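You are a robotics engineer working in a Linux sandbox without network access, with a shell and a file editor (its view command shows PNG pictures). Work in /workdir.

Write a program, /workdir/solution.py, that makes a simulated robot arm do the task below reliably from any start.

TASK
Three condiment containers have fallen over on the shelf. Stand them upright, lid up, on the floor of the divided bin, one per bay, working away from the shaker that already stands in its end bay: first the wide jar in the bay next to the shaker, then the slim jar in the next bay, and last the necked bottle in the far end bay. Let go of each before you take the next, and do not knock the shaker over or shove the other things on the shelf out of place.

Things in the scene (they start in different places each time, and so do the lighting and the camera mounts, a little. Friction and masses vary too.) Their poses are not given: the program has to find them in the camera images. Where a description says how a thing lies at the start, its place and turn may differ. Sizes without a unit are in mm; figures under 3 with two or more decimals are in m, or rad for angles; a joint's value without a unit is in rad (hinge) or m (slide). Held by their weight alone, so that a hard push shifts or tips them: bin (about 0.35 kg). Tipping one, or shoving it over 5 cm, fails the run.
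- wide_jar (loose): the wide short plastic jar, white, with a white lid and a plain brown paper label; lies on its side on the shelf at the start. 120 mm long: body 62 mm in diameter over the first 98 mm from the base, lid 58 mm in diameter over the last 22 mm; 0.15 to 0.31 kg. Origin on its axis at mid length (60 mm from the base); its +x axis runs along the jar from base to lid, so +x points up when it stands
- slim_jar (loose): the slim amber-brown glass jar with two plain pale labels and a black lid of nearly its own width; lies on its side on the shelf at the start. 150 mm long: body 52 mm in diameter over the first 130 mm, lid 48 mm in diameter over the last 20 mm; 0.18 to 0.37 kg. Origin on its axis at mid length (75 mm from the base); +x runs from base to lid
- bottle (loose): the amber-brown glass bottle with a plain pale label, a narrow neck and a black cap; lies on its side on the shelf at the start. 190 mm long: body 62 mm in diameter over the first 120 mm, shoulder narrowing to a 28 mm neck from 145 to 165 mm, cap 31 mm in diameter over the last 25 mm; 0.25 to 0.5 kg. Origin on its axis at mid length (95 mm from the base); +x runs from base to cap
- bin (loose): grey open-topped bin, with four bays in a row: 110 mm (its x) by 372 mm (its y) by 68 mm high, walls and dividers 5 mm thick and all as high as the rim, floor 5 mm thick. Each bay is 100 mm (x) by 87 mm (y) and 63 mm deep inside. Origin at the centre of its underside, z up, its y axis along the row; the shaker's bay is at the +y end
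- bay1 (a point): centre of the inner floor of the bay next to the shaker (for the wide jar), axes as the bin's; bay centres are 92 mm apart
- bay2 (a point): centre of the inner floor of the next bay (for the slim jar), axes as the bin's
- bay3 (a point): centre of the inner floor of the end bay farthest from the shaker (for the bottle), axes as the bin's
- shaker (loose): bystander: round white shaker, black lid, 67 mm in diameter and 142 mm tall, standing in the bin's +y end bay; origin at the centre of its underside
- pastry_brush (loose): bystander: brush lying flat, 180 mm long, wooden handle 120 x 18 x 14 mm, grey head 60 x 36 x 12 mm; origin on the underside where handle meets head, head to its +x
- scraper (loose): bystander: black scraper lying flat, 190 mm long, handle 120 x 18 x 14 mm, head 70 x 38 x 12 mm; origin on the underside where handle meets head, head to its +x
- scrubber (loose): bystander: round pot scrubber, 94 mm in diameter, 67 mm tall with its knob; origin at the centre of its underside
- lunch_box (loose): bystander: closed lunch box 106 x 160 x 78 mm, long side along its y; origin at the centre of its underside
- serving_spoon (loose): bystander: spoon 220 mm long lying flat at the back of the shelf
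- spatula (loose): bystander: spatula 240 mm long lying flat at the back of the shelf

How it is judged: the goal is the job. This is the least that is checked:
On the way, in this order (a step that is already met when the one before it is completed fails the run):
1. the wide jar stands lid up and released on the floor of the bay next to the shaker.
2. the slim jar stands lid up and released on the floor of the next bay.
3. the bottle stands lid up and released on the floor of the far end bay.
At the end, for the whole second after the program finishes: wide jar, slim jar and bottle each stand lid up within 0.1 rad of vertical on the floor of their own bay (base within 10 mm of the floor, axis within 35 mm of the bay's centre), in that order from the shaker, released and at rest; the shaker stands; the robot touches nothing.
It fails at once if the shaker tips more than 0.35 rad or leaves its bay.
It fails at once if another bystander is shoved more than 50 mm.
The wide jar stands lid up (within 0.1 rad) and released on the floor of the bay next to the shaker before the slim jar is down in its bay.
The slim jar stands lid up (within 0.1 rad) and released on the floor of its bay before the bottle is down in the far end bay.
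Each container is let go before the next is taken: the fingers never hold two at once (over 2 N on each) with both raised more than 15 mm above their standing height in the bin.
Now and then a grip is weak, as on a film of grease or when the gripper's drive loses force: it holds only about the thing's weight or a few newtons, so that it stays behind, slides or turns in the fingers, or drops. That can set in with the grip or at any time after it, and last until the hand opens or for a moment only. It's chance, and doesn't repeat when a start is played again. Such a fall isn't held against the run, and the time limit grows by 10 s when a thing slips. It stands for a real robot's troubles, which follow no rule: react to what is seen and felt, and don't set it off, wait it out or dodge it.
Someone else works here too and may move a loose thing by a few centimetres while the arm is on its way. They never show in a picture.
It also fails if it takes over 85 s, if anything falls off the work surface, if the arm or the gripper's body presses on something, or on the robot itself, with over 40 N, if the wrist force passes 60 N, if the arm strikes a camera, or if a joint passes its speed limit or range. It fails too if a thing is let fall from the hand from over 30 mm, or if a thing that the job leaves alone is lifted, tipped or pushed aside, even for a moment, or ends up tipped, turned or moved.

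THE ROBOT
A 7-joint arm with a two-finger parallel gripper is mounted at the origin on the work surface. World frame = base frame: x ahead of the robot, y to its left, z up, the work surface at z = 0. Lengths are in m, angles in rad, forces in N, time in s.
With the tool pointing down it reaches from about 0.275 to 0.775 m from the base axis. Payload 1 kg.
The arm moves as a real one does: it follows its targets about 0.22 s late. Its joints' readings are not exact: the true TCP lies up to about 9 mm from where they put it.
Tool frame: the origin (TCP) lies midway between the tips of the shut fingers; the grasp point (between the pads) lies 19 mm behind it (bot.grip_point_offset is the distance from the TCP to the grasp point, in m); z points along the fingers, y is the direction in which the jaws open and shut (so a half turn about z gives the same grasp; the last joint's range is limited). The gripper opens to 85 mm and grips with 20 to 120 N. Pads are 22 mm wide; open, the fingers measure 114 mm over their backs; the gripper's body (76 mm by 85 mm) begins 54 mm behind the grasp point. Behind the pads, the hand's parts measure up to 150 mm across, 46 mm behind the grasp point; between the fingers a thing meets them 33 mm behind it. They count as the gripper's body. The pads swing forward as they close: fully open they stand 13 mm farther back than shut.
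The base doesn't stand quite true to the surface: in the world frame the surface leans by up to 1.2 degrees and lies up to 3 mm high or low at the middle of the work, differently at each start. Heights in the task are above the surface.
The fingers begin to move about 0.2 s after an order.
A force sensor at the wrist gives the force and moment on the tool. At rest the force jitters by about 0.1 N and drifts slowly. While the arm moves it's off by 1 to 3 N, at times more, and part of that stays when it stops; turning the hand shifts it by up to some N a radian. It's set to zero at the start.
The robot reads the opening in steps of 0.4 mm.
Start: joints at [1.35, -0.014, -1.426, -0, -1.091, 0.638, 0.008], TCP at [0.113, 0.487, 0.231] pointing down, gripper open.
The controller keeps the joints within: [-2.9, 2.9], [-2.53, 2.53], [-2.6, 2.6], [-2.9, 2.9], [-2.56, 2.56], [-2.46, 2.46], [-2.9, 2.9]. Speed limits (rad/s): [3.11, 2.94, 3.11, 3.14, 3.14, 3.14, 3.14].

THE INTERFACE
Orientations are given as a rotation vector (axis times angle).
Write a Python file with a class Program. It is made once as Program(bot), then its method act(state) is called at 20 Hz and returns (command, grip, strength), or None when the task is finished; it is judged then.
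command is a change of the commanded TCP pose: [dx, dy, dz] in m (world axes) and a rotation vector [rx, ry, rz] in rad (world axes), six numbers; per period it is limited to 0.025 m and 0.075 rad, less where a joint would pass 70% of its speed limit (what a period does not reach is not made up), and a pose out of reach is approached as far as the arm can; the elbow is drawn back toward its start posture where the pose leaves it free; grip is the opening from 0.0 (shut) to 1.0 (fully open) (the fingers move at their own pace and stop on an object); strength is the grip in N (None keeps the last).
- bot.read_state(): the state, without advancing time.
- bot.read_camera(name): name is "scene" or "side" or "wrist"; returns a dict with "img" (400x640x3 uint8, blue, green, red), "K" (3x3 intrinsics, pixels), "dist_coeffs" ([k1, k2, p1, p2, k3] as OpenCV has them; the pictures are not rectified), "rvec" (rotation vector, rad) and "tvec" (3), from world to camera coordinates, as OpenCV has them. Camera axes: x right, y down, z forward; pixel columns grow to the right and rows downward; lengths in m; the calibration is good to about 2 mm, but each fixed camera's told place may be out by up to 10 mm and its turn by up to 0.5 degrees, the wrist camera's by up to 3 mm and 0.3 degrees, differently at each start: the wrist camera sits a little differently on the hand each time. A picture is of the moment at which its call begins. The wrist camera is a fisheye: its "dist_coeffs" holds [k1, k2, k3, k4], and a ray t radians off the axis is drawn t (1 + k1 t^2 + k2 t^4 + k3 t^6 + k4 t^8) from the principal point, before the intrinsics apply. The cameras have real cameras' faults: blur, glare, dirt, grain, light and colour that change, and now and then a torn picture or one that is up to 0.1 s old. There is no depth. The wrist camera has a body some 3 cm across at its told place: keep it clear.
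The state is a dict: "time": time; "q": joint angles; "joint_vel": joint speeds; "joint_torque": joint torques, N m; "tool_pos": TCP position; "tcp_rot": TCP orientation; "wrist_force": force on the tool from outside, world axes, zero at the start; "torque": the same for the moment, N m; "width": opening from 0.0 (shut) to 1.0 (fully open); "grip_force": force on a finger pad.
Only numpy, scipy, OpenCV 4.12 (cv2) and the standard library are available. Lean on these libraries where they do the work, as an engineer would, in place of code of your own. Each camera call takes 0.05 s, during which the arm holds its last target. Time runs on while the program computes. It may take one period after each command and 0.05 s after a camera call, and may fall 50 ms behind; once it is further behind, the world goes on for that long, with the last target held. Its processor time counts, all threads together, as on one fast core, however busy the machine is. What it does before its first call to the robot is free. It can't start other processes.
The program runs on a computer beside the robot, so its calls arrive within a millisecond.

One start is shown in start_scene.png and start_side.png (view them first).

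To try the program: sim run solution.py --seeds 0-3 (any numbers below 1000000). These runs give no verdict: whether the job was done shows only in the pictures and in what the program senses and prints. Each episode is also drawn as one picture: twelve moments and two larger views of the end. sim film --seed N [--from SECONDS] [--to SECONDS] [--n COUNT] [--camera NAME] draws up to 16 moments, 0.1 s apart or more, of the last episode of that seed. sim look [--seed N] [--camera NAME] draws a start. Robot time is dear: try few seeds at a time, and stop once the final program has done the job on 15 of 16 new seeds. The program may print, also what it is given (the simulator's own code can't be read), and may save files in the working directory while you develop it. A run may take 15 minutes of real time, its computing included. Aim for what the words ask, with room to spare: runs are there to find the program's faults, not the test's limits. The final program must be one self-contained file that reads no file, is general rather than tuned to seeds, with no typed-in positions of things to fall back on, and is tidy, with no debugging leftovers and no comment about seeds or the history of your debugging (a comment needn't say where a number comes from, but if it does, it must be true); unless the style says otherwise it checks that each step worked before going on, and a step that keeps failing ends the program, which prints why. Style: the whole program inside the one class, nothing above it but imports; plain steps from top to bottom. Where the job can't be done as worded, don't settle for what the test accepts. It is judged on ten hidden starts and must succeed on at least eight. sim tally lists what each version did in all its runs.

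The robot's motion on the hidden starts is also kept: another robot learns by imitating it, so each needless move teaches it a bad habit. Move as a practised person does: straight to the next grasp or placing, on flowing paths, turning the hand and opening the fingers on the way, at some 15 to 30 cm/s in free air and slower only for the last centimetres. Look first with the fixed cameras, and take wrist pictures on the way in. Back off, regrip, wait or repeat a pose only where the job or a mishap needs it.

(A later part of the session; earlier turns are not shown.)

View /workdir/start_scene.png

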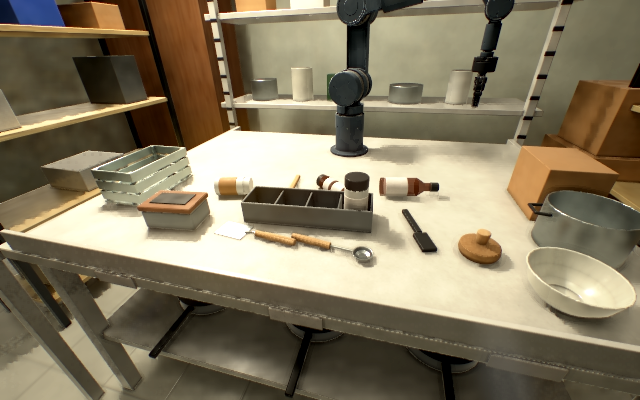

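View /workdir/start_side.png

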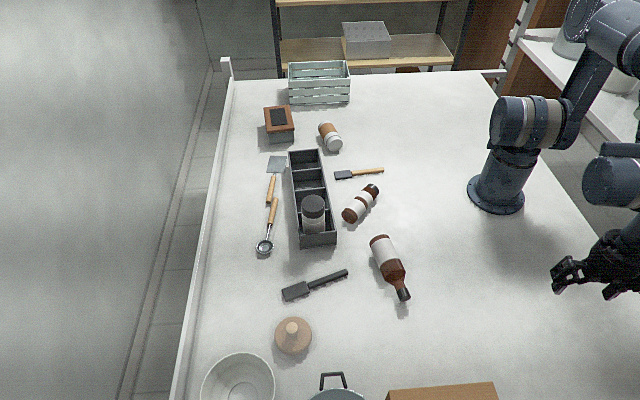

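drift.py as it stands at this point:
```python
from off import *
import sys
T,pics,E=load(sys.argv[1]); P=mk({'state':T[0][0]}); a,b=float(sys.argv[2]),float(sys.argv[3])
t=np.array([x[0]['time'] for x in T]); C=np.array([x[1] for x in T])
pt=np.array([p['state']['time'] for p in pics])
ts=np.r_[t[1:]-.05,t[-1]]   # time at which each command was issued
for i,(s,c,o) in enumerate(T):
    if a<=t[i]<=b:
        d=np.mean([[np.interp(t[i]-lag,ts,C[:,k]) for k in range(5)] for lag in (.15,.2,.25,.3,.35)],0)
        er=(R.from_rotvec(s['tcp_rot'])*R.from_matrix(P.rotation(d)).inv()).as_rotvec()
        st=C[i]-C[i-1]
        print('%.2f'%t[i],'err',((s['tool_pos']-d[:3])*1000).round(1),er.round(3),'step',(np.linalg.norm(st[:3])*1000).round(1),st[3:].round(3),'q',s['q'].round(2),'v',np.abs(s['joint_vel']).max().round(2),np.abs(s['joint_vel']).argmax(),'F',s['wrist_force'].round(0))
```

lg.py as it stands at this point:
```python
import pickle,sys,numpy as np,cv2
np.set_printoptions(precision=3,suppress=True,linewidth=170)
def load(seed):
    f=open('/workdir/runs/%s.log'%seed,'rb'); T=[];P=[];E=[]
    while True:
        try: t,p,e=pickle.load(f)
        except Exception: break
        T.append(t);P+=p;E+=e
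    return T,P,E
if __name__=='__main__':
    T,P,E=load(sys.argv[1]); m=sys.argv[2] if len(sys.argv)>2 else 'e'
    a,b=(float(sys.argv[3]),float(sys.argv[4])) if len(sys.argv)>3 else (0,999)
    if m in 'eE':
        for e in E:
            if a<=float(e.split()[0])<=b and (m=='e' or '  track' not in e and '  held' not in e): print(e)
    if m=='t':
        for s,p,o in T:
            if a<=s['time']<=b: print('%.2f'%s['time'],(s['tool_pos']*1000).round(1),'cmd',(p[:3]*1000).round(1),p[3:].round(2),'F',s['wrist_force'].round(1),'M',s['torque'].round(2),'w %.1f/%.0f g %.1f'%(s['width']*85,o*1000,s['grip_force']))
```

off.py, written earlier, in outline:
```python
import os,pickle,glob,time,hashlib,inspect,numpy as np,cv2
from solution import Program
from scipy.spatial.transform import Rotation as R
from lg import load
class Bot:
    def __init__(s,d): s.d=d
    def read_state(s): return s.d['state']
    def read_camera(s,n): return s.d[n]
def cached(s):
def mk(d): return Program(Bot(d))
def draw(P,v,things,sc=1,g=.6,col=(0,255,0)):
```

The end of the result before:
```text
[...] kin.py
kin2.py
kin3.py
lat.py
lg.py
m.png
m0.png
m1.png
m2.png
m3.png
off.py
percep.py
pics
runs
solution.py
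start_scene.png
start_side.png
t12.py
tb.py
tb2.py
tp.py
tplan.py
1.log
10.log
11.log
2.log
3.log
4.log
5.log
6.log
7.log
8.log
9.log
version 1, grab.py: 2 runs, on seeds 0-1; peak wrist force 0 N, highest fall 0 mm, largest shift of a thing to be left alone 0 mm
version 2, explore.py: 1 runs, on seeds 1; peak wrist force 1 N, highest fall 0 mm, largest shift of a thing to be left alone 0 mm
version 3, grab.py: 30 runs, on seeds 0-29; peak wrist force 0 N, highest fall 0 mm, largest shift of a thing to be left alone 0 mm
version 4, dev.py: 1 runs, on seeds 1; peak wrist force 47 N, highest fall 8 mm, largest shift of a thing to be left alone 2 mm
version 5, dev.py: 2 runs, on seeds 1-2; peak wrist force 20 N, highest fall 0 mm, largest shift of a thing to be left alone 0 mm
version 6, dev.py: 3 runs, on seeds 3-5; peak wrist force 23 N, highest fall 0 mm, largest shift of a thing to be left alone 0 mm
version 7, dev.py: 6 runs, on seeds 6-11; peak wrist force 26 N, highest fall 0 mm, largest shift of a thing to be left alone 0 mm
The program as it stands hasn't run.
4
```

```bash
cd /workdir && export OMP_NUM_THREADS=1 OPENBLAS_NUM_THREADS=1 && python drift.py 9 0 14 | awk 'NR%3==0'; cat lat.py | head -30
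```

```bash
cd /workdir && export OMP_NUM_THREADS=1 OPENBLAS_NUM_THREADS=1 && for s in 6 9 11; do echo == $s; python lg.py $s E; done
```

```text
1.14 err [-0.2  0.9  0.5] [0.    0.    0.003] step 3.5 [-0.016 -0.003] q [ 1.35 -0.01 -1.43  0.   -1.09  0.64  0.01] v 0.0 3 F [-0. -0. -0.]
1.29 err [-0.1  2.5  2.6] [ 0.006 -0.001 -0.001] step 10.2 [-0.047 -0.009] q [ 1.35 -0.02 -1.43  0.   -1.09  0.63  0.02] v 0.15 6 F [-0.  1.  0.]
1.44 err [0.2 1.6 2.5] [ 0.008 -0.001 -0.009] step 11.8 [-0.058 -0.012] q [ 1.33 -0.06 -1.47  0.   -1.11  0.61  0.06] v 0.47 2 F [-0.  0. -1.]
1.59 err [-0.8  2.4  2.6] [ 0.004  0.    -0.003] step 11.4 [-0.059 -0.012] q [ 1.3  -0.15 -1.56 -0.   -1.13  0.56  0.16] v 0.72 6 F [ 1. -2.  0.]
1.74 err [-1.4  3.8  3.5] [0.002 0.    0.008] step 11.2 [-0.059 -0.012] q [ 1.27 -0.25 -1.66 -0.02 -1.17  0.5   0.28] v 0.85 6 F [-0. -3. -1.]
1.89 err [-1.6  4.2  3.7] [0.    0.    0.013] step 11.1 [-0.059 -0.012] q [ 1.24 -0.36 -1.75 -0.04 -1.2   0.45  0.43] v 0.92 6 F [ 0. -1.  1.]
2.04 err [-1.8  4.3  3.6] [0.    0.001 0.014] step 11.0 [-0.059 -0.012] q [ 1.22 -0.45 -1.83 -0.08 -1.24  0.41  0.57] v 0.97 6 F [-1. -3.  1.]
2.19 err [-1.9  4.3  3.4] [-0.     0.002  0.015] step 11.1 [-0.059 -0.012] q [ 1.21 -0.54 -1.91 -0.12 -1.27  0.37  0.73] v 1.0 6 F [-1. -1.  0.]
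2.34 err [-1.9  4.4  3.1] [0.    0.003 0.015] step 11.1 [-0.059 -0.012] q [ 1.2  -0.61 -1.97 -0.16 -1.31  0.35  0.89] v 1.01 6 F [-2. -3. -0.]
2.49 err [-1.9  4.5  2.8] [0.001 0.004 0.016] step 11.2 [-0.059 -0.012] q [ 1.19 -0.67 -2.02 -0.21 -1.34  0.33  1.05] v 1.0 6 F [-3. -2.  1.]
2.64 err [-1.8  4.7  2.5] [0.002 0.005 0.016] step 11.4 [-0.059 -0.012] q [ 1.18 -0.71 -2.06 -0.26 -1.37  0.33  1.2 ] v 0.96 6 F [-2. -3.  1.]
2.79 err [-1.4  5.3  2.3] [0.004 0.005 0.017] step 11.5 [-0.059 -0.012] q [ 1.16 -0.73 -2.1  -0.31 -1.39  0.33  1.35] v 0.9 6 F [-3. -2.  2.]
2.94 err [-0.3  6.9  2.3] [0.01  0.003 0.019] step 11.8 [-0.059 -0.012] q [ 1.13 -0.74 -2.12 -0.35 -1.4   0.33  1.49] v 0.82 6 F [-2. -1. -0.]
3.09 err [0.5 7.8 4. ] [ 0.017 -0.001  0.019] step 12.1 [-0.059 -0.012] q [ 1.08 -0.73 -2.13 -0.38 -1.41  0.34  1.61] v 0.74 6 F [-6. -3.  0.]
3.24 err [-0.1  6.2  3.9] [ 0.014 -0.     0.017] step 12.5 [-0.059 -0.012] q [ 1.01 -0.69 -2.14 -0.41 -1.41  0.35  1.72] v 0.65 6 F [-3. -1. -1.]
3.39 err [-1.1  4.6  1.2] [0.01  0.002 0.017] step 13.0 [-0.059 -0.012] q [ 0.92 -0.64 -2.14 -0.43 -1.39  0.37  1.81] v 0.63 0 F [-5. -1.  0.]
3.54 err [-1.4  4.3  0.8] [0.008 0.001 0.016] step 13.4 [-0.057 -0.011] q [ 0.82 -0.56 -2.12 -0.45 -1.36  0.39  1.9 ] v 0.73 0 F [-7. -3. -1.]
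3.69 err [-1.2  4.8  1.6] [ 0.009 -0.001  0.016] step 13.5 [-0.053 -0.011] q [ 0.7  -0.47 -2.08 -0.47 -1.32  0.42  1.98] v 0.79 0 F [-6. -1. -1.]
3.84 err [-1.4  5.2  2.1] [ 0.009 -0.002  0.017] step 13.5 [-0.048 -0.009] q [ 0.58 -0.36 -2.03 -0.49 -1.28  0.45  2.04] v 0.81 0 F [-7.  1.  0.]
3.99 err [-1.5  5.6  2.7] [ 0.008 -0.003  0.017] step 13.5 [-0.039 -0.008] q [ 0.46 -0.24 -1.97 -0.5  -1.23  0.48  2.1 ] v 0.81 1 F [-4.  2. -1.]
4.14 err [-1.3  5.8  3.1] [ 0.007 -0.003  0.017] step 13.5 [-0.014 -0.003] q [ 0.35 -0.12 -1.89 -0.51 -1.19  0.51  2.14] v 0.79 1 F [-5.  2.  0.]
4.34 err [-0.9  6.4  3. ] [ 0.007 -0.005  0.02 ] step 18.6 [0.022 0.   ] q [ 0.22  0.02 -1.8  -0.53 -1.13  0.54  2.16] v 0.55 0 F [-5.  3. -0.]
4.54 err [-2.4  8.3  4.3] [ 0.003 -0.004  0.006] step 24.0 [-0.006  0.   ] q [ 0.11  0.07 -1.78 -0.57 -1.09  0.52  2.11] v 0.51 0 F [-5.  2.  1.]
4.74 err [-2.4  9.5  4.3] [ 0.001 -0.003 -0.005] step 0.6 [-0.001  0.   ] q [ 0.    0.14 -1.75 -0.6  -1.04  0.5   2.06] v 0.55 0 F [-4.  1. -1.]
4.94 err [-3.   8.2  4.1] [ 0.    -0.001 -0.004] step 18.1 [-0.001  0.   ] q [-0.08  0.2  -1.71 -0.61 -1.    0.48  2.02] v 0.23 0 F [-6.  2. -1.]
5.14 err [4.7 3.9 5.4] [-0.002 -0.01   0.002] step 6.3 [-0.  0.] q [-0.12  0.2  -1.72 -0.63 -0.99  0.46  2.01] v 0.23 0 F [-5.  2.  0.]
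5.34 err [1.3 2.9 3. ] [-0.002 -0.001 -0.001] step 3.2 [ 0.001 -0.   ] q [-0.16  0.22 -1.75 -0.64 -0.97  0.43  2.  ] v 0.16 0 F [-5.  1. -1.]
5.49 err [0.8 2.3 2.2] [-0.001  0.002  0.001] step 2.7 [ 0. -0.] q [-0.18  0.23 -1.77 -0.65 -0.96  0.41  2.  ] v 0.12 5 F [-7.  2. -1.]
5.64 err [0.9 1.2 1.7] [-0.001  0.001  0.001] step 1.9 [ 0. -0.] q [-0.19  0.24 -1.78 -0.65 -0.95  0.39  2.  ] v 0.08 5 F [-6.  2. -0.]
5.79 err [0.7 0.9 1.6] [-0.001  0.001  0.   ] step 0.7 [ 0. -0.] q [-0.2   0.25 -1.78 -0.66 -0.94  0.38  2.01] v 0.06 0 F [-5.  2. -1.]
5.94 err [0.5 0.9 1.4] [-0.001  0.001  0.   ] step 0.0 [0. 0.] q [-0.21  0.25 -1.79 -0.66 -0.93  0.38  2.01] v 0.03 0 F [-6.  2. -1.]
6.19 err [0.4 0.6 1.1] [-0.001  0.     0.   ] step 0.0 [0. 0.] q [-0.21  0.26 -1.79 -0.67 -0.93  0.37  2.01] v 0.01 5 F [-5.  3. -1.]
6.34 err [0.4 0.3 1.1] [-0.002  0.     0.   ] step 0.6 [0. 0.] q [-0.21  0.26 -1.79 -0.67 -0.93  0.37  2.01] v 0.03 5 F [-10.   1.   8.]
6.54 err [0.5 0.  1. ] [-0.002  0.     0.001] step 4.7 [0.    0.001] q [-0.21  0.26 -1.79 -0.67 -0.93  0.37  2.01] v 0.0 4 F [-5.  4.  3.]
6.69 err [ 0.2 -0.1 -1.7] [-0.002  0.003  0.004] step 9.5 [0.004 0.014] q [-0.21  0.26 -1.79 -0.67 -0.93  0.37  2.01] v 0.1 6 F [-5.  2. -4.]
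6.84 err [-3.5  1.6 -4.4] [0.004 0.011 0.005] step 22.0 [0.02 0.07] q [-0.21  0.23 -1.79 -0.65 -0.95  0.38  1.98] v 0.31 1 F [-6.  2. -4.]
7.04 err [-2.5 -0.4 -6.6] [-0.002  0.01   0.002] step 13.5 [0.014 0.048] q [-0.22  0.16 -1.76 -0.58 -0.97  0.39  1.88] v 0.64 6 F [-6.  2. -3.]
7.24 err [-3.8 -2.2 -6.5] [-0.008  0.012 -0.007] step 13.5 [0.014 0.05 ] q [-0.25  0.09 -1.71 -0.42 -0.99  0.41  1.74] v 0.76 3 F [-6.  3. -3.]
7.39 err [-5.3 -4.  -6.9] [-0.016  0.016 -0.009] step 13.5 [0.015 0.051] q [-0.29  0.06 -1.67 -0.3  -1.    0.43  1.63] v 0.93 3 F [-7.  1. -1.]
7.59 err [-4.7 -4.8 -5.2] [-0.021  0.013 -0.012] step 13.5 [0.015 0.052] q [-0.35  0.05 -1.6  -0.11 -1.01  0.48  1.48] v 0.82 3 F [-7.  2. -3.]
7.74 err [-3.8 -3.5 -2.1] [-0.02   0.008 -0.009] step 18.2 [0.02 0.07] q [-0.39  0.07 -1.54  0.02 -1.02  0.52  1.39] v 0.95 3 F [-6.  2. -2.]
7.94 err [-3.8 -5.1 -1.9] [-0.027  0.007 -0.011] step 13.5 [0.015 0.052] q [-0.45  0.13 -1.46  0.19 -1.02  0.59  1.28] v 0.84 3 F [-6.  1. -3.]
8.14 err [-2.7 -2.6 -1.2] [-0.02   0.005 -0.008] step 11.4 [0.014 0.05 ] q [-0.49  0.22 -1.38  0.37 -1.02  0.67  1.2 ] v 0.75 3 F [-5.  1. -2.]
8.34 err [-4.8 -2.8 -0.6] [-0.025  0.008 -0.007] step 8.9 [0.013 0.045] q [-0.51  0.33 -1.29  0.51 -1.01  0.77  1.15] v 0.68 3 F [-4.  1. -3.]
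8.54 err [-4.1 -2.3 -0.4] [-0.027  0.003 -0.007] step 8.2 [0.004 0.014] q [-0.53  0.45 -1.21  0.65 -1.    0.85  1.11] v 0.58 3 F [-7. -1. -0.]
8.74 err [-3.2 -6.9  0.2] [-0.027  0.002 -0.012] step 4.4 [0. 0.] q [-0.52  0.55 -1.16  0.74 -0.98  0.89  1.09] v 0.39 1 F [-6.  1. -2.]
8.94 err [-2.9 -5.4  1.7] [-0.014  0.    -0.006] step 4.5 [0. 0.] q [-0.49  0.6  -1.14  0.78 -0.97  0.9   1.08] v 0.17 1 F [-6.  1. -3.]
9.14 err [-1.2 -1.9  4.1] [-0.004 -0.001  0.002] step 4.6 [0. 0.] q [-0.48  0.63 -1.14  0.79 -0.95  0.9   1.07] v 0.12 1 F [-6.  1. -2.]
9.29 err [ 1.8 -1.3  5.5] [-0.004 -0.006 -0.   ] step 4.5 [0. 0.] q [-0.48  0.65 -1.14  0.79 -0.94  0.89  1.05] v 0.12 1 F [-5. -0. -2.]
9.44 err [1.5 0.5 4. ] [ 0.002 -0.004 -0.001] step 3.9 [0. 0.] q [-0.48  0.67 -1.15  0.79 -0.93  0.88  1.04] v 0.12 1 F [-7. -1. -3.]
9.59 err [0.7 0.6 2.4] [ 0.001 -0.001 -0.001] step 2.9 [0. 0.] q [-0.48  0.69 -1.16  0.78 -0.93  0.87  1.02] v 0.11 1 F [-7. -0. -3.]
9.74 err [0.5 0.5 2.2] [-0. -0. -0.] step 2.1 [0. 0.] q [-0.48  0.7  -1.16  0.78 -0.92  0.86  1.01] v 0.09 1 F [-5.  0. -2.]
9.89 err [0.3 0.4 1.9] [-0.001 -0.    -0.   ] step 1.1 [0. 0.] q [-0.48  0.71 -1.16  0.78 -0.91  0.86  1.  ] v 0.07 1 F [-5. -0. -2.]
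10.04 err [0.2 0.4 1.6] [-0.001  0.    -0.   ] step 0.1 [0. 0.] q [-0.47  0.72 -1.17  0.78 -0.91  0.85  0.99] v 0.05 1 F [-6.  0. -2.]
10.19 err [0.3 0.7 4.3] [ 0. -0.  0.] step 0.0 [0. 0.] q [-0.47  0.72 -1.17  0.78 -0.91  0.85  0.99] v 0.0 6 F [-4. -3. 24.]
10.44 err [ 0.1  0.6 -1. ] [-0.  0.  0.] step 0.6 [-0.  0.] q [-0.47  0.73 -1.17  0.78 -0.91  0.85  0.99] v 0.01 2 F [-6.  0. -1.]
10.69 err [ 0.1  1.  -1.4] [-0.     0.001 -0.   ] step 7.3 [ 0. -0.] q [-0.47  0.73 -1.17  0.78 -0.91  0.85  0.99] v 0.01 3 F [-6. -0. -0.]
10.89 err [-1.3  4.1 -2.5] [0.    0.004 0.002] step 9.2 [ 0.023 -0.012] q [-0.48  0.73 -1.15  0.77 -0.91  0.87  0.99] v 0.21 2 F [-5.  0. -1.]
11.09 err [0.8 2.1 0.3] [-0.005 -0.004  0.003] step 5.2 [ 0.048 -0.026] q [-0.51  0.73 -1.07  0.75 -0.92  0.93  1.  ] v 0.48 2 F [-6.  1.  2.]
11.24 err [ 0.3  0.3 -1.5] [-0.003 -0.005 -0.007] step 4.4 [ 0.065 -0.034] q [-0.5   0.75 -1.    0.69 -0.92  0.99  0.98] v 0.57 2 F [-5. -1. -1.]
11.44 err [ 2.  -1.1 -0.4] [ 0.004 -0.008 -0.02 ] step 3.2 [ 0.052 -0.027] q [-0.45  0.77 -0.89  0.59 -0.93  1.07  0.91] v 0.55 3 F [-5. -1.  1.]
11.64 err [ 1.7 -1.1 -1.4] [ 0.005 -0.004 -0.023] step 2.9 [ 0.052 -0.028] q [-0.39  0.77 -0.83  0.48 -0.93  1.11  0.81] v 0.54 6 F [-7. -1. -1.]
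11.84 err [-0.3 -1.  -4.9] [ 0.007  0.006 -0.021] step 2.9 [ 0.049 -0.028] q [-0.32  0.75 -0.81  0.36 -0.95  1.12  0.68] v 0.61 6 F [-6. -1. -0.]
11.99 err [ 2.6 -1.5 -1.2] [ 0.008  0.001 -0.025] step 3.5 [ 0.064 -0.035] q [-0.28  0.71 -0.82  0.28 -0.96  1.1   0.57] v 0.72 6 F [-4. -2.  2.]
12.19 err [ 2.7 -1.  -0.3] [ 0.008  0.004 -0.026] step 2.6 [ 0.052 -0.028] q [-0.22  0.63 -0.89  0.18 -0.98  1.04  0.43] v 0.71 6 F [-5. -3. -1.]
12.39 err [ 2.4 -0.8  0.4] [ 0.007  0.005 -0.025] step 2.6 [ 0.052 -0.028] q [-0.17  0.53 -0.99  0.09 -1.    0.94  0.28] v 0.69 6 F [-4. -1.  0.]
12.59 err [ 2.8 -1.2  0.9] [ 0.007  0.004 -0.023] step 2.4 [ 0.06  -0.028] q [-0.13  0.41 -1.12  0.03 -1.02  0.83  0.12] v 0.69 6 F [-3. -2. -1.]
12.74 err [ 3.2 -1.2  1.3] [ 0.007  0.007 -0.023] step 3.0 [ 0.065 -0.033] q [-0.12  0.33 -1.21  0.01 -1.03  0.74 -0.  ] v 0.88 6 F [-2. -3. -1.]
12.94 err [ 2.7 -0.4  1.8] [ 0.006  0.009 -0.024] step 2.6 [ 0.053 -0.028] q [-0.11  0.21 -1.34 -0.01 -1.04  0.63 -0.18] v 0.93 6 F [-3. -3. -0.]
13.14 err [ 2.1 -1.5  2.1] [-0.001  0.011 -0.018] step 2.7 [ 0.053 -0.028] q [-0.13  0.09 -1.46  0.01 -1.05  0.53 -0.39] v 0.99 6 F [-4. -2. -0.]
13.34 err [ 1.9 -1.5  2.1] [ 0.     0.012 -0.014] step 2.5 [ 0.054 -0.028] q [-0.19 -0.01 -1.57  0.07 -1.06  0.44 -0.63] v 1.11 6 F [-2. -3. -1.]
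13.49 err [ 1.6 -1.4  2.1] [-0.003  0.015 -0.013] step 3.0 [ 0.056 -0.029] q [-0.25 -0.06 -1.64  0.13 -1.06  0.4  -0.83] v 1.41 6 F [-2. -1. -1.]
13.69 err [ 0.5 -2.   1.4] [-0.007  0.018 -0.016] step 3.6 [ 0.053 -0.028] q [-0.34 -0.1  -1.7   0.23 -1.07  0.37 -1.11] v 1.37 6 F [-1. -2. -1.]
13.89 err [ 2.5 -3.6  4.1] [-0.014  0.008 -0.017] step 5.2 [ 0.05  -0.026] q [-0.45 -0.1  -1.72  0.35 -1.08  0.37 -1.4 ] v 1.25 6 F [-1. -2.  1.]
from off import *
import sys
T,pics,E=load(sys.argv[1]); P=mk({'state':T[0][0]})
def lid2(P,view,jar):
    eye=(view.eye-jar.pos)@jar.rot
    turns=np.arctan2(eye[1],eye[0])+np.linspace(-.7,.7,15)*np.arccos(min(1,jar.radius/np.hypot(*eye[:2])))
    ring=.030*np.c_[np.cos(turns),np.sin(turns),0*turns]
    b=np.arange(.035,.083,.001); h=.044+np.r_[b,-b]
    pts=(ring[:,None]+h[:,None]*P.UP)@jar.rot.T+jar.pos
    seen=np.log(P.sample(view.image,P.project(view,pts))).reshape(15,2,-1,3)
    d=np.abs(seen[:,:,4:-4]*2-seen[:,:,:-8]*0-seen[:,:,2:-6]-seen[:,:,6:-2]).mean((0,3))
    return d
for tau in (0,.01,.02,.03,.04,.05):
    res={}
    for p in pics:
        if p['cam']!='wrist': continue
        for t,a,b in ((P.wide,4.1,6),(P.slim,13.3,14.5),(P.bottle,19.6,23)):
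            if a<p['state']['time']<b:
                v=replay(P,p); s=p['state']; tw=P.kinematics(np.array([s['q']]))[2][0]@s['joint_vel']
                Rb=R.from_rotvec(-tau*tw[3:]).as_matrix(); v.eye=s['tool_pos']-tau*tw[:3]+Rb@(v.eye-s['tool_pos']); v.rot=v.rot@Rb.T
                for k in range(2): sh=P.fit(t,[v],P.others(t),(.01,.01,.01,.01,.01,.1))
                res.setdefault(t.name,[]).append(P.centre(t))
    print(tau,{k:(np.std(v,0)*1000).round(1).tolist() for k,v in res.items()})
```

```text
== 6
0.00 GRASP wide jar B 0.65 0.086 open 0.085 room 0.032 [ 0.422 -0.359  0.014  0.244 -0.65 ] place -1.472 cpu 0.02
0.00 MOVE [ 0.422 -0.359  0.014  0.244 -0.65 ] T 4.6 gate 3.618 top 0.231 cpu 0.008
5.95 CLOSE
6.35 GRIPPED 0.06 46.562 [71.4  0.  32.3] [-0.797 -0.    -0.604]
6.35 MOVE [ 0.62   0.118  0.078 -1.472  0.922] T 3.9 gate 2.553 top 0.181 cpu 0.028
11.10 OPEN [ 0.62   0.114  0.088 -1.468  0.931] [ 0.623  0.105  0.089 -1.472  0.922]
11.40 STAND wide jar off [ 0.5 11.3  3.1] [-0.018 -0.017  1.   ] shift [  2. -13.   6.   2.  -7.   3.]
11.40 GRASP slim jar B 0.55 0.1 open 0.08 room 0.034 [ 0.409  0.301  0.015  0.647 -0.551] place -1.772 cpu 0.028
11.40 MOVE [ 0.409  0.301  0.015  0.647 -0.551] T 3.95 gate 2.964 top 0.171 cpu 0.016
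16.05 CLOSE
16.50 GRIPPED 0.05 46.989 [83.1  0.  32.7] [-0.863 -0.    -0.505]
16.50 MOVE [ 0.636  0.009  0.097 -1.772  1.042] T 4.35 gate 3.01 top 0.197 cpu 0.028
21.50 OPEN [ 0.634  0.024  0.097 -1.771  1.052] [ 0.637  0.015  0.098 -1.772  1.042]
21.80 STAND slim jar off [0.2 8.5 2.1] [-0.012 -0.022  1.   ] shift [ 2. -8.  2.  2. -2.  1.]
21.80 GRASP bottle B 0.55 0.104 open 0.085 room 0.03 [ 0.458  0.056  0.015 -1.112 -0.55 ] place -1.472 cpu 0.04
21.80 MOVE [ 0.458  0.056  0.015 -1.112 -0.55 ] T 3.1 gate 2.138 top 0.171 cpu 0.016
25.80 CLOSE
26.20 GRIPPED 0.06 48.131 [97.5  0.  40. ] [-0.854 -0.    -0.521]
26.20 MOVE [ 0.642 -0.073  0.11  -1.472  1.023] T 3.25 gate 1.9 top 0.222 cpu 0.032
30.10 OPEN [ 0.637 -0.065  0.112 -1.469  1.032] [ 0.639 -0.074  0.113 -1.472  1.023]
30.40 STAND bottle off [-3.2 10.5  0.7] [ 0.02  -0.017  1.   ] shift [  1. -11.   0.   1.  -3.   1.]
31.95 STAND wide jar off [1.2 8.7 3.7] [-0.001  0.032  1.   ] shift [  1. -11.   0.   1.  -3.   1.]
31.95 STAND slim jar off [ 1.1 11.2  1.9] [-0.015 -0.011  1.   ] shift [  1. -11.   0.   1.  -3.   1.]
31.95 STAND bottle off [-1.5  9.8 -0.5] [ 0.006 -0.     1.   ] shift [  1. -11.   0.   1.  -3.   1.]
== 9
0.00 GRASP wide jar B 0.65 0.086 open 0.085 room 0.033 [ 0.423 -0.304  0.016 -1.956 -0.65 ] place -1.519 cpu 0.024
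0.00 MOVE [ 0.423 -0.304  0.016 -1.956 -0.65 ] T 4.6 gate 3.612 top 0.231 cpu 0.012
5.94 CLOSE
6.34 GRIPPED 0.06 48.948 [68.5 -0.  31.3] [-0.796  0.    -0.605]
6.34 MOVE [ 0.607  0.039  0.074 -1.519  0.921] T 3.5 gate 2.171 top 0.177 cpu 0.028
10.14 OPEN [ 0.602  0.014  0.08  -1.518  0.922] [ 0.602  0.013  0.081 -1.519  0.921]
10.44 STAND wide jar off [1.3 1.3 3.8] [-0.     0.017  1.   ] shift [ -6. -20.   2.   1. -11.  -1.]
10.44 GRASP slim jar B 0.55 0.1 open 0.08 room 0.024 [ 0.464 -0.025  0.011  1.305 -0.551] place -1.518 cpu 0.028
10.44 MOVE [ 0.464 -0.025  0.011  1.305 -0.551] T 4.3 gate 3.332 top 0.164 cpu 0.016
15.29 CLOSE
15.74 GRIPPED 0.05 46.565 [85.5  0.  32.2] [-0.849 -0.    -0.528]
15.74 MOVE [ 0.611 -0.082  0.092 -1.518  1.015] T 4.6 gate 3.281 top 0.229 cpu 0.032
21.19 OPEN [ 0.608 -0.076  0.096 -1.516  1.015] [ 0.608 -0.077  0.097 -1.518  1.015]
21.49 STAND slim jar off [2.7 3.3 2.3] [-0.027 -0.033  0.999] shift [ -5. -14.   5.  10.  -6.   7.]
21.49 GRASP bottle B 0.55 0.104 open 0.085 room 0.038 [ 0.453  0.318  0.016 -1.216 -0.549] place -1.492 cpu 0.051
21.49 MOVE [ 0.453  0.318  0.016 -1.216 -0.549] T 3.55 gate 2.59 top 0.201 cpu 0.016
25.09 CLOSE
25.49 GRIPPED 0.06 47.568 [88.9  0.  34.7] [-0.852  0.    -0.524]
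25.49 MOVE [ 0.615 -0.169  0.102 -1.492  1.019] T 4.15 gate 2.835 top 0.27 cpu 0.02
30.09 OPEN [ 0.614 -0.172  0.102 -1.491  1.019] [ 0.614 -0.172  0.102 -1.492  1.019]
30.39 STAND bottle off [4.2 0.3 1.2] [-0.001 -0.023  1.   ] shift [ -6. -17.   5.   9. -10.   6.]
31.54 STAND wide jar off [0.2 0.9 3.1] [-0.002  0.007  1.   ] shift [ -6. -17.   5.   9. -10.   6.]
31.54 STAND slim jar off [4.4 3.9 1.9] [-0.039 -0.024  0.999] shift [ -6. -17.   5.   9. -10.   6.]
31.54 STAND bottle off [ 0.9  2.2 -0.3] [0.009 0.008 1.   ] shift [ -6. -17.   5.   9. -10.   6.]
== 11
0.00 GRASP wide jar B 0.45 0.091 open 0.085 room 0.016 [ 0.495 -0.388  0.013  1.491 -0.45 ] place -2.264 cpu 0.02
0.00 MOVE [ 0.495 -0.388  0.013  1.491 -0.45 ] T 4.9 gate 3.907 top 0.231 cpu 0.016
5.67 CLOSE
6.08 GRIPPED 0.059 47.211 [82.8 -0.  21.1] [-0.898  0.    -0.441]
6.08 MOVE [ 0.65   0.069  0.088 -2.264  1.114] T 5.25 gate 3.901 top 0.203 cpu 0.024
12.07 OPEN [ 0.643  0.072  0.089 -2.264  1.116] [ 0.643  0.07   0.09  -2.264  1.114]
12.38 STAND wide jar off [-1.   2.1  1. ] [-0.009 -0.     1.   ] shift [-8.  4.  0.  3.  3.  0.]
12.38 GRASP slim jar B 0.55 0.1 open 0.08 room 0.031 [ 0.472 -0.051  0.006 -1.407 -0.55 ] place -1.661 cpu 0.028
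12.38 MOVE [ 0.472 -0.051  0.006 -1.407 -0.55 ] T 3.15 gate 2.146 top 0.118 cpu 0.016
15.82 CLOSE
16.27 GRIPPED 0.05 45.936 [85.5 -0.  33.2] [-0.861 -0.    -0.509]
16.27 MOVE [ 0.629 -0.025  0.092 -1.661  1.037] T 3.2 gate 1.874 top 0.204 cpu 0.016
19.98 OPEN [ 0.625 -0.018  0.096 -1.66   1.037] [ 0.625 -0.019  0.096 -1.661  1.037]
20.27 STAND slim jar off [0.4 0.8 2.5] [-0.003 -0.01   1.   ] shift [-9.  9.  2.  6.  7.  1.]
20.27 GRASP bottle A 0.55 0.104 open 0.085 room 0.023 [0.41  0.358 0.005 1.001 0.55 ] place 1.19 cpu 0.024
20.27 MOVE [0.41  0.358 0.005 1.001 0.55 ] T 4.2 gate 3.204 top 0.196 cpu 0.016
24.52 CLOSE
24.93 GRIPPED 0.06 47.504 [-88.2  -0.   34.8] [ 0.852 -0.    -0.524]
24.93 MOVE [ 0.622 -0.11   0.097  1.19  -1.019] T 3.8 gate 2.468 top 0.187 cpu 0.024
29.27 OPEN [ 0.619 -0.116  0.092  1.191 -1.018] [ 0.62  -0.117  0.093  1.19  -1.019]
29.57 STAND bottle off [-0.7  1.4  0.7] [ 0.003 -0.007  1.   ] shift [-11.   1.  -3.   5.  -0.  -5.]
30.73 STAND wide jar off [-0.7  7.   6.9] [-0.006 -0.013  1.   ] shift [-11.   1.  -3.   5.  -0.  -5.]
30.73 STAND slim jar off [1.4 4.3 4.6] [-0.005 -0.005  1.   ] shift [-11.   1.  -3.   5.  -0.  -5.]
30.73 STAND bottle off [-1.   2.5  0.1] [-0.013 -0.013  1.   ] shift [-11.   1.  -3.   5.  -0.  -5.]
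```

```bash
cd /workdir && export OMP_NUM_THREADS=1 OPENBLAS_NUM_THREADS=1 && cat > held.py <<'E'
from off import *
import sys
for sd in sys.argv[1:]:
    T,pics,E=load(sd); cur=None; rows={}
    for e in E:
        if 'GRASP' in e: cur=e.split()[2]
        if ('  held share' in e or 'DOUBT' in e):
            w=e.replace('[',' ').replace(']',' ').split(); i=w.index('share')
            rows.setdefault(cur,[]).append([float(w[i+1]),float(w[i+3])]+list(map(float,w[i+4:])))
    for k,v in rows.items():
        v=np.array(v); print(sd,k,len(v),'share min/med',v[:,0].min(),np.median(v[:,0]),'score',v[:,1].min(),np.median(v[:,1]),'base max',np.abs(v[:,[2,4]]).max(0),'ang',np.hypot(v[:,5],v[:,7]).max().round(3))
E
python held.py 1 2 3 4 5 6 7 8 9 10 11
```

```bash
cd /workdir && export OMP_NUM_THREADS=1 OPENBLAS_NUM_THREADS=1 && python off.py 9 25.3 30 2
```

View /workdir/m.png

```text
3 wide 10 share min/med 0.756 0.8225 score 1.274 1.3875 base max [2.5 1.9] ang 0.019
3 slim 5 share min/med 0.66 0.718 score 1.214 1.306 base max [2.9 5.8] ang 0.081
3 bottle 4 share min/med 0.67 0.8195 score 1.062 1.2690000000000001 base max [ 1.5 10.9] ang 0.084
4 wide 8 share min/med 0.435 0.792 score 0.536 0.9435 base max [3.4 5.9] ang 0.068
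4 slim 8 share min/med 0.584 0.6815 score 1.128 1.2160000000000002 base max [3.3 2.8] ang 0.062
4 bottle 5 share min/med 0.598 0.76 score 0.989 1.169 base max [2.1 6.6] ang 0.065
5 wide 6 share min/med 0.789 0.858 score 1.352 1.4809999999999999 base max [2. 6.] ang 0.013
5 slim 11 share min/med 0.612 0.649 score 0.762 1.071 base max [7.3 6.4] ang 0.063
5 bottle 6 share min/med 0.51 0.621 score 0.664 0.8935 base max [8.  4.4] ang 0.078
6 wide 8 share min/med 0.835 0.8525 score 1.182 1.274 base max [3.2 4. ] ang 0.028
6 slim 8 share min/med 0.618 0.7655000000000001 score 1.135 1.3039999999999998 base max [1.2 0.5] ang 0.047
6 bottle 5 share min/med 0.785 0.799 score 1.26 1.315 base max [1.2 2.3] ang 0.019
7 wide 7 share min/med 0.735 0.892 score 1.202 1.26 base max [0.9 1. ] ang 0.019
7 slim 5 share min/med 0.859 0.953 score 1.377 1.456 base max [0.8 0.8] ang 0.026
7 bottle 5 share min/med 0.636 0.765 score 1.056 1.207 base max [2.6 7.9] ang 0.054
8 wide 5 share min/med 0.79 0.875 score 1.196 1.374 base max [0.8 1.2] ang 0.02
8 slim 5 share min/med 0.811 0.881 score 1.401 1.498 base max [1.8 2.1] ang 0.041
8 bottle 5 share min/med 0.747 0.752 score 1.263 1.327 base max [1.2 2.1] ang 0.014
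9 wide 5 share min/med 0.775 0.858 score 1.157 1.266 base max [0.2 0.2] ang 0.006
9 slim 8 share min/med 0.765 0.901 score 1.235 1.4745 base max [0.8 1.8] ang 0.021
9 bottle 7 share min/med 0.752 0.875 score 1.079 1.329 base max [3.7 5.8] ang 0.05
10 wide 6 share min/med 0.834 0.843 score 1.327 1.4405000000000001 base max [1.2 0.5] ang 0.027
10 slim 7 share min/med 0.763 0.871 score 1.036 1.33 base max [5.2 5.8] ang 0.029
10 bottle 11 share min/med 0.658 0.882 score 1.045 1.287 base max [1.6 8.5] ang 0.06
11 wide 10 share min/med 0.723 0.8085 score 1.166 1.2485 base max [1.2 2. ] ang 0.03
11 slim 5 share min/med 0.762 0.784 score 1.317 1.331 base max [1.7 2.5] ang 0.02
11 bottle 7 share min/med 0.731 0.744 score 1.065 1.11 base max [0.7 1.9] ang 0.008
```

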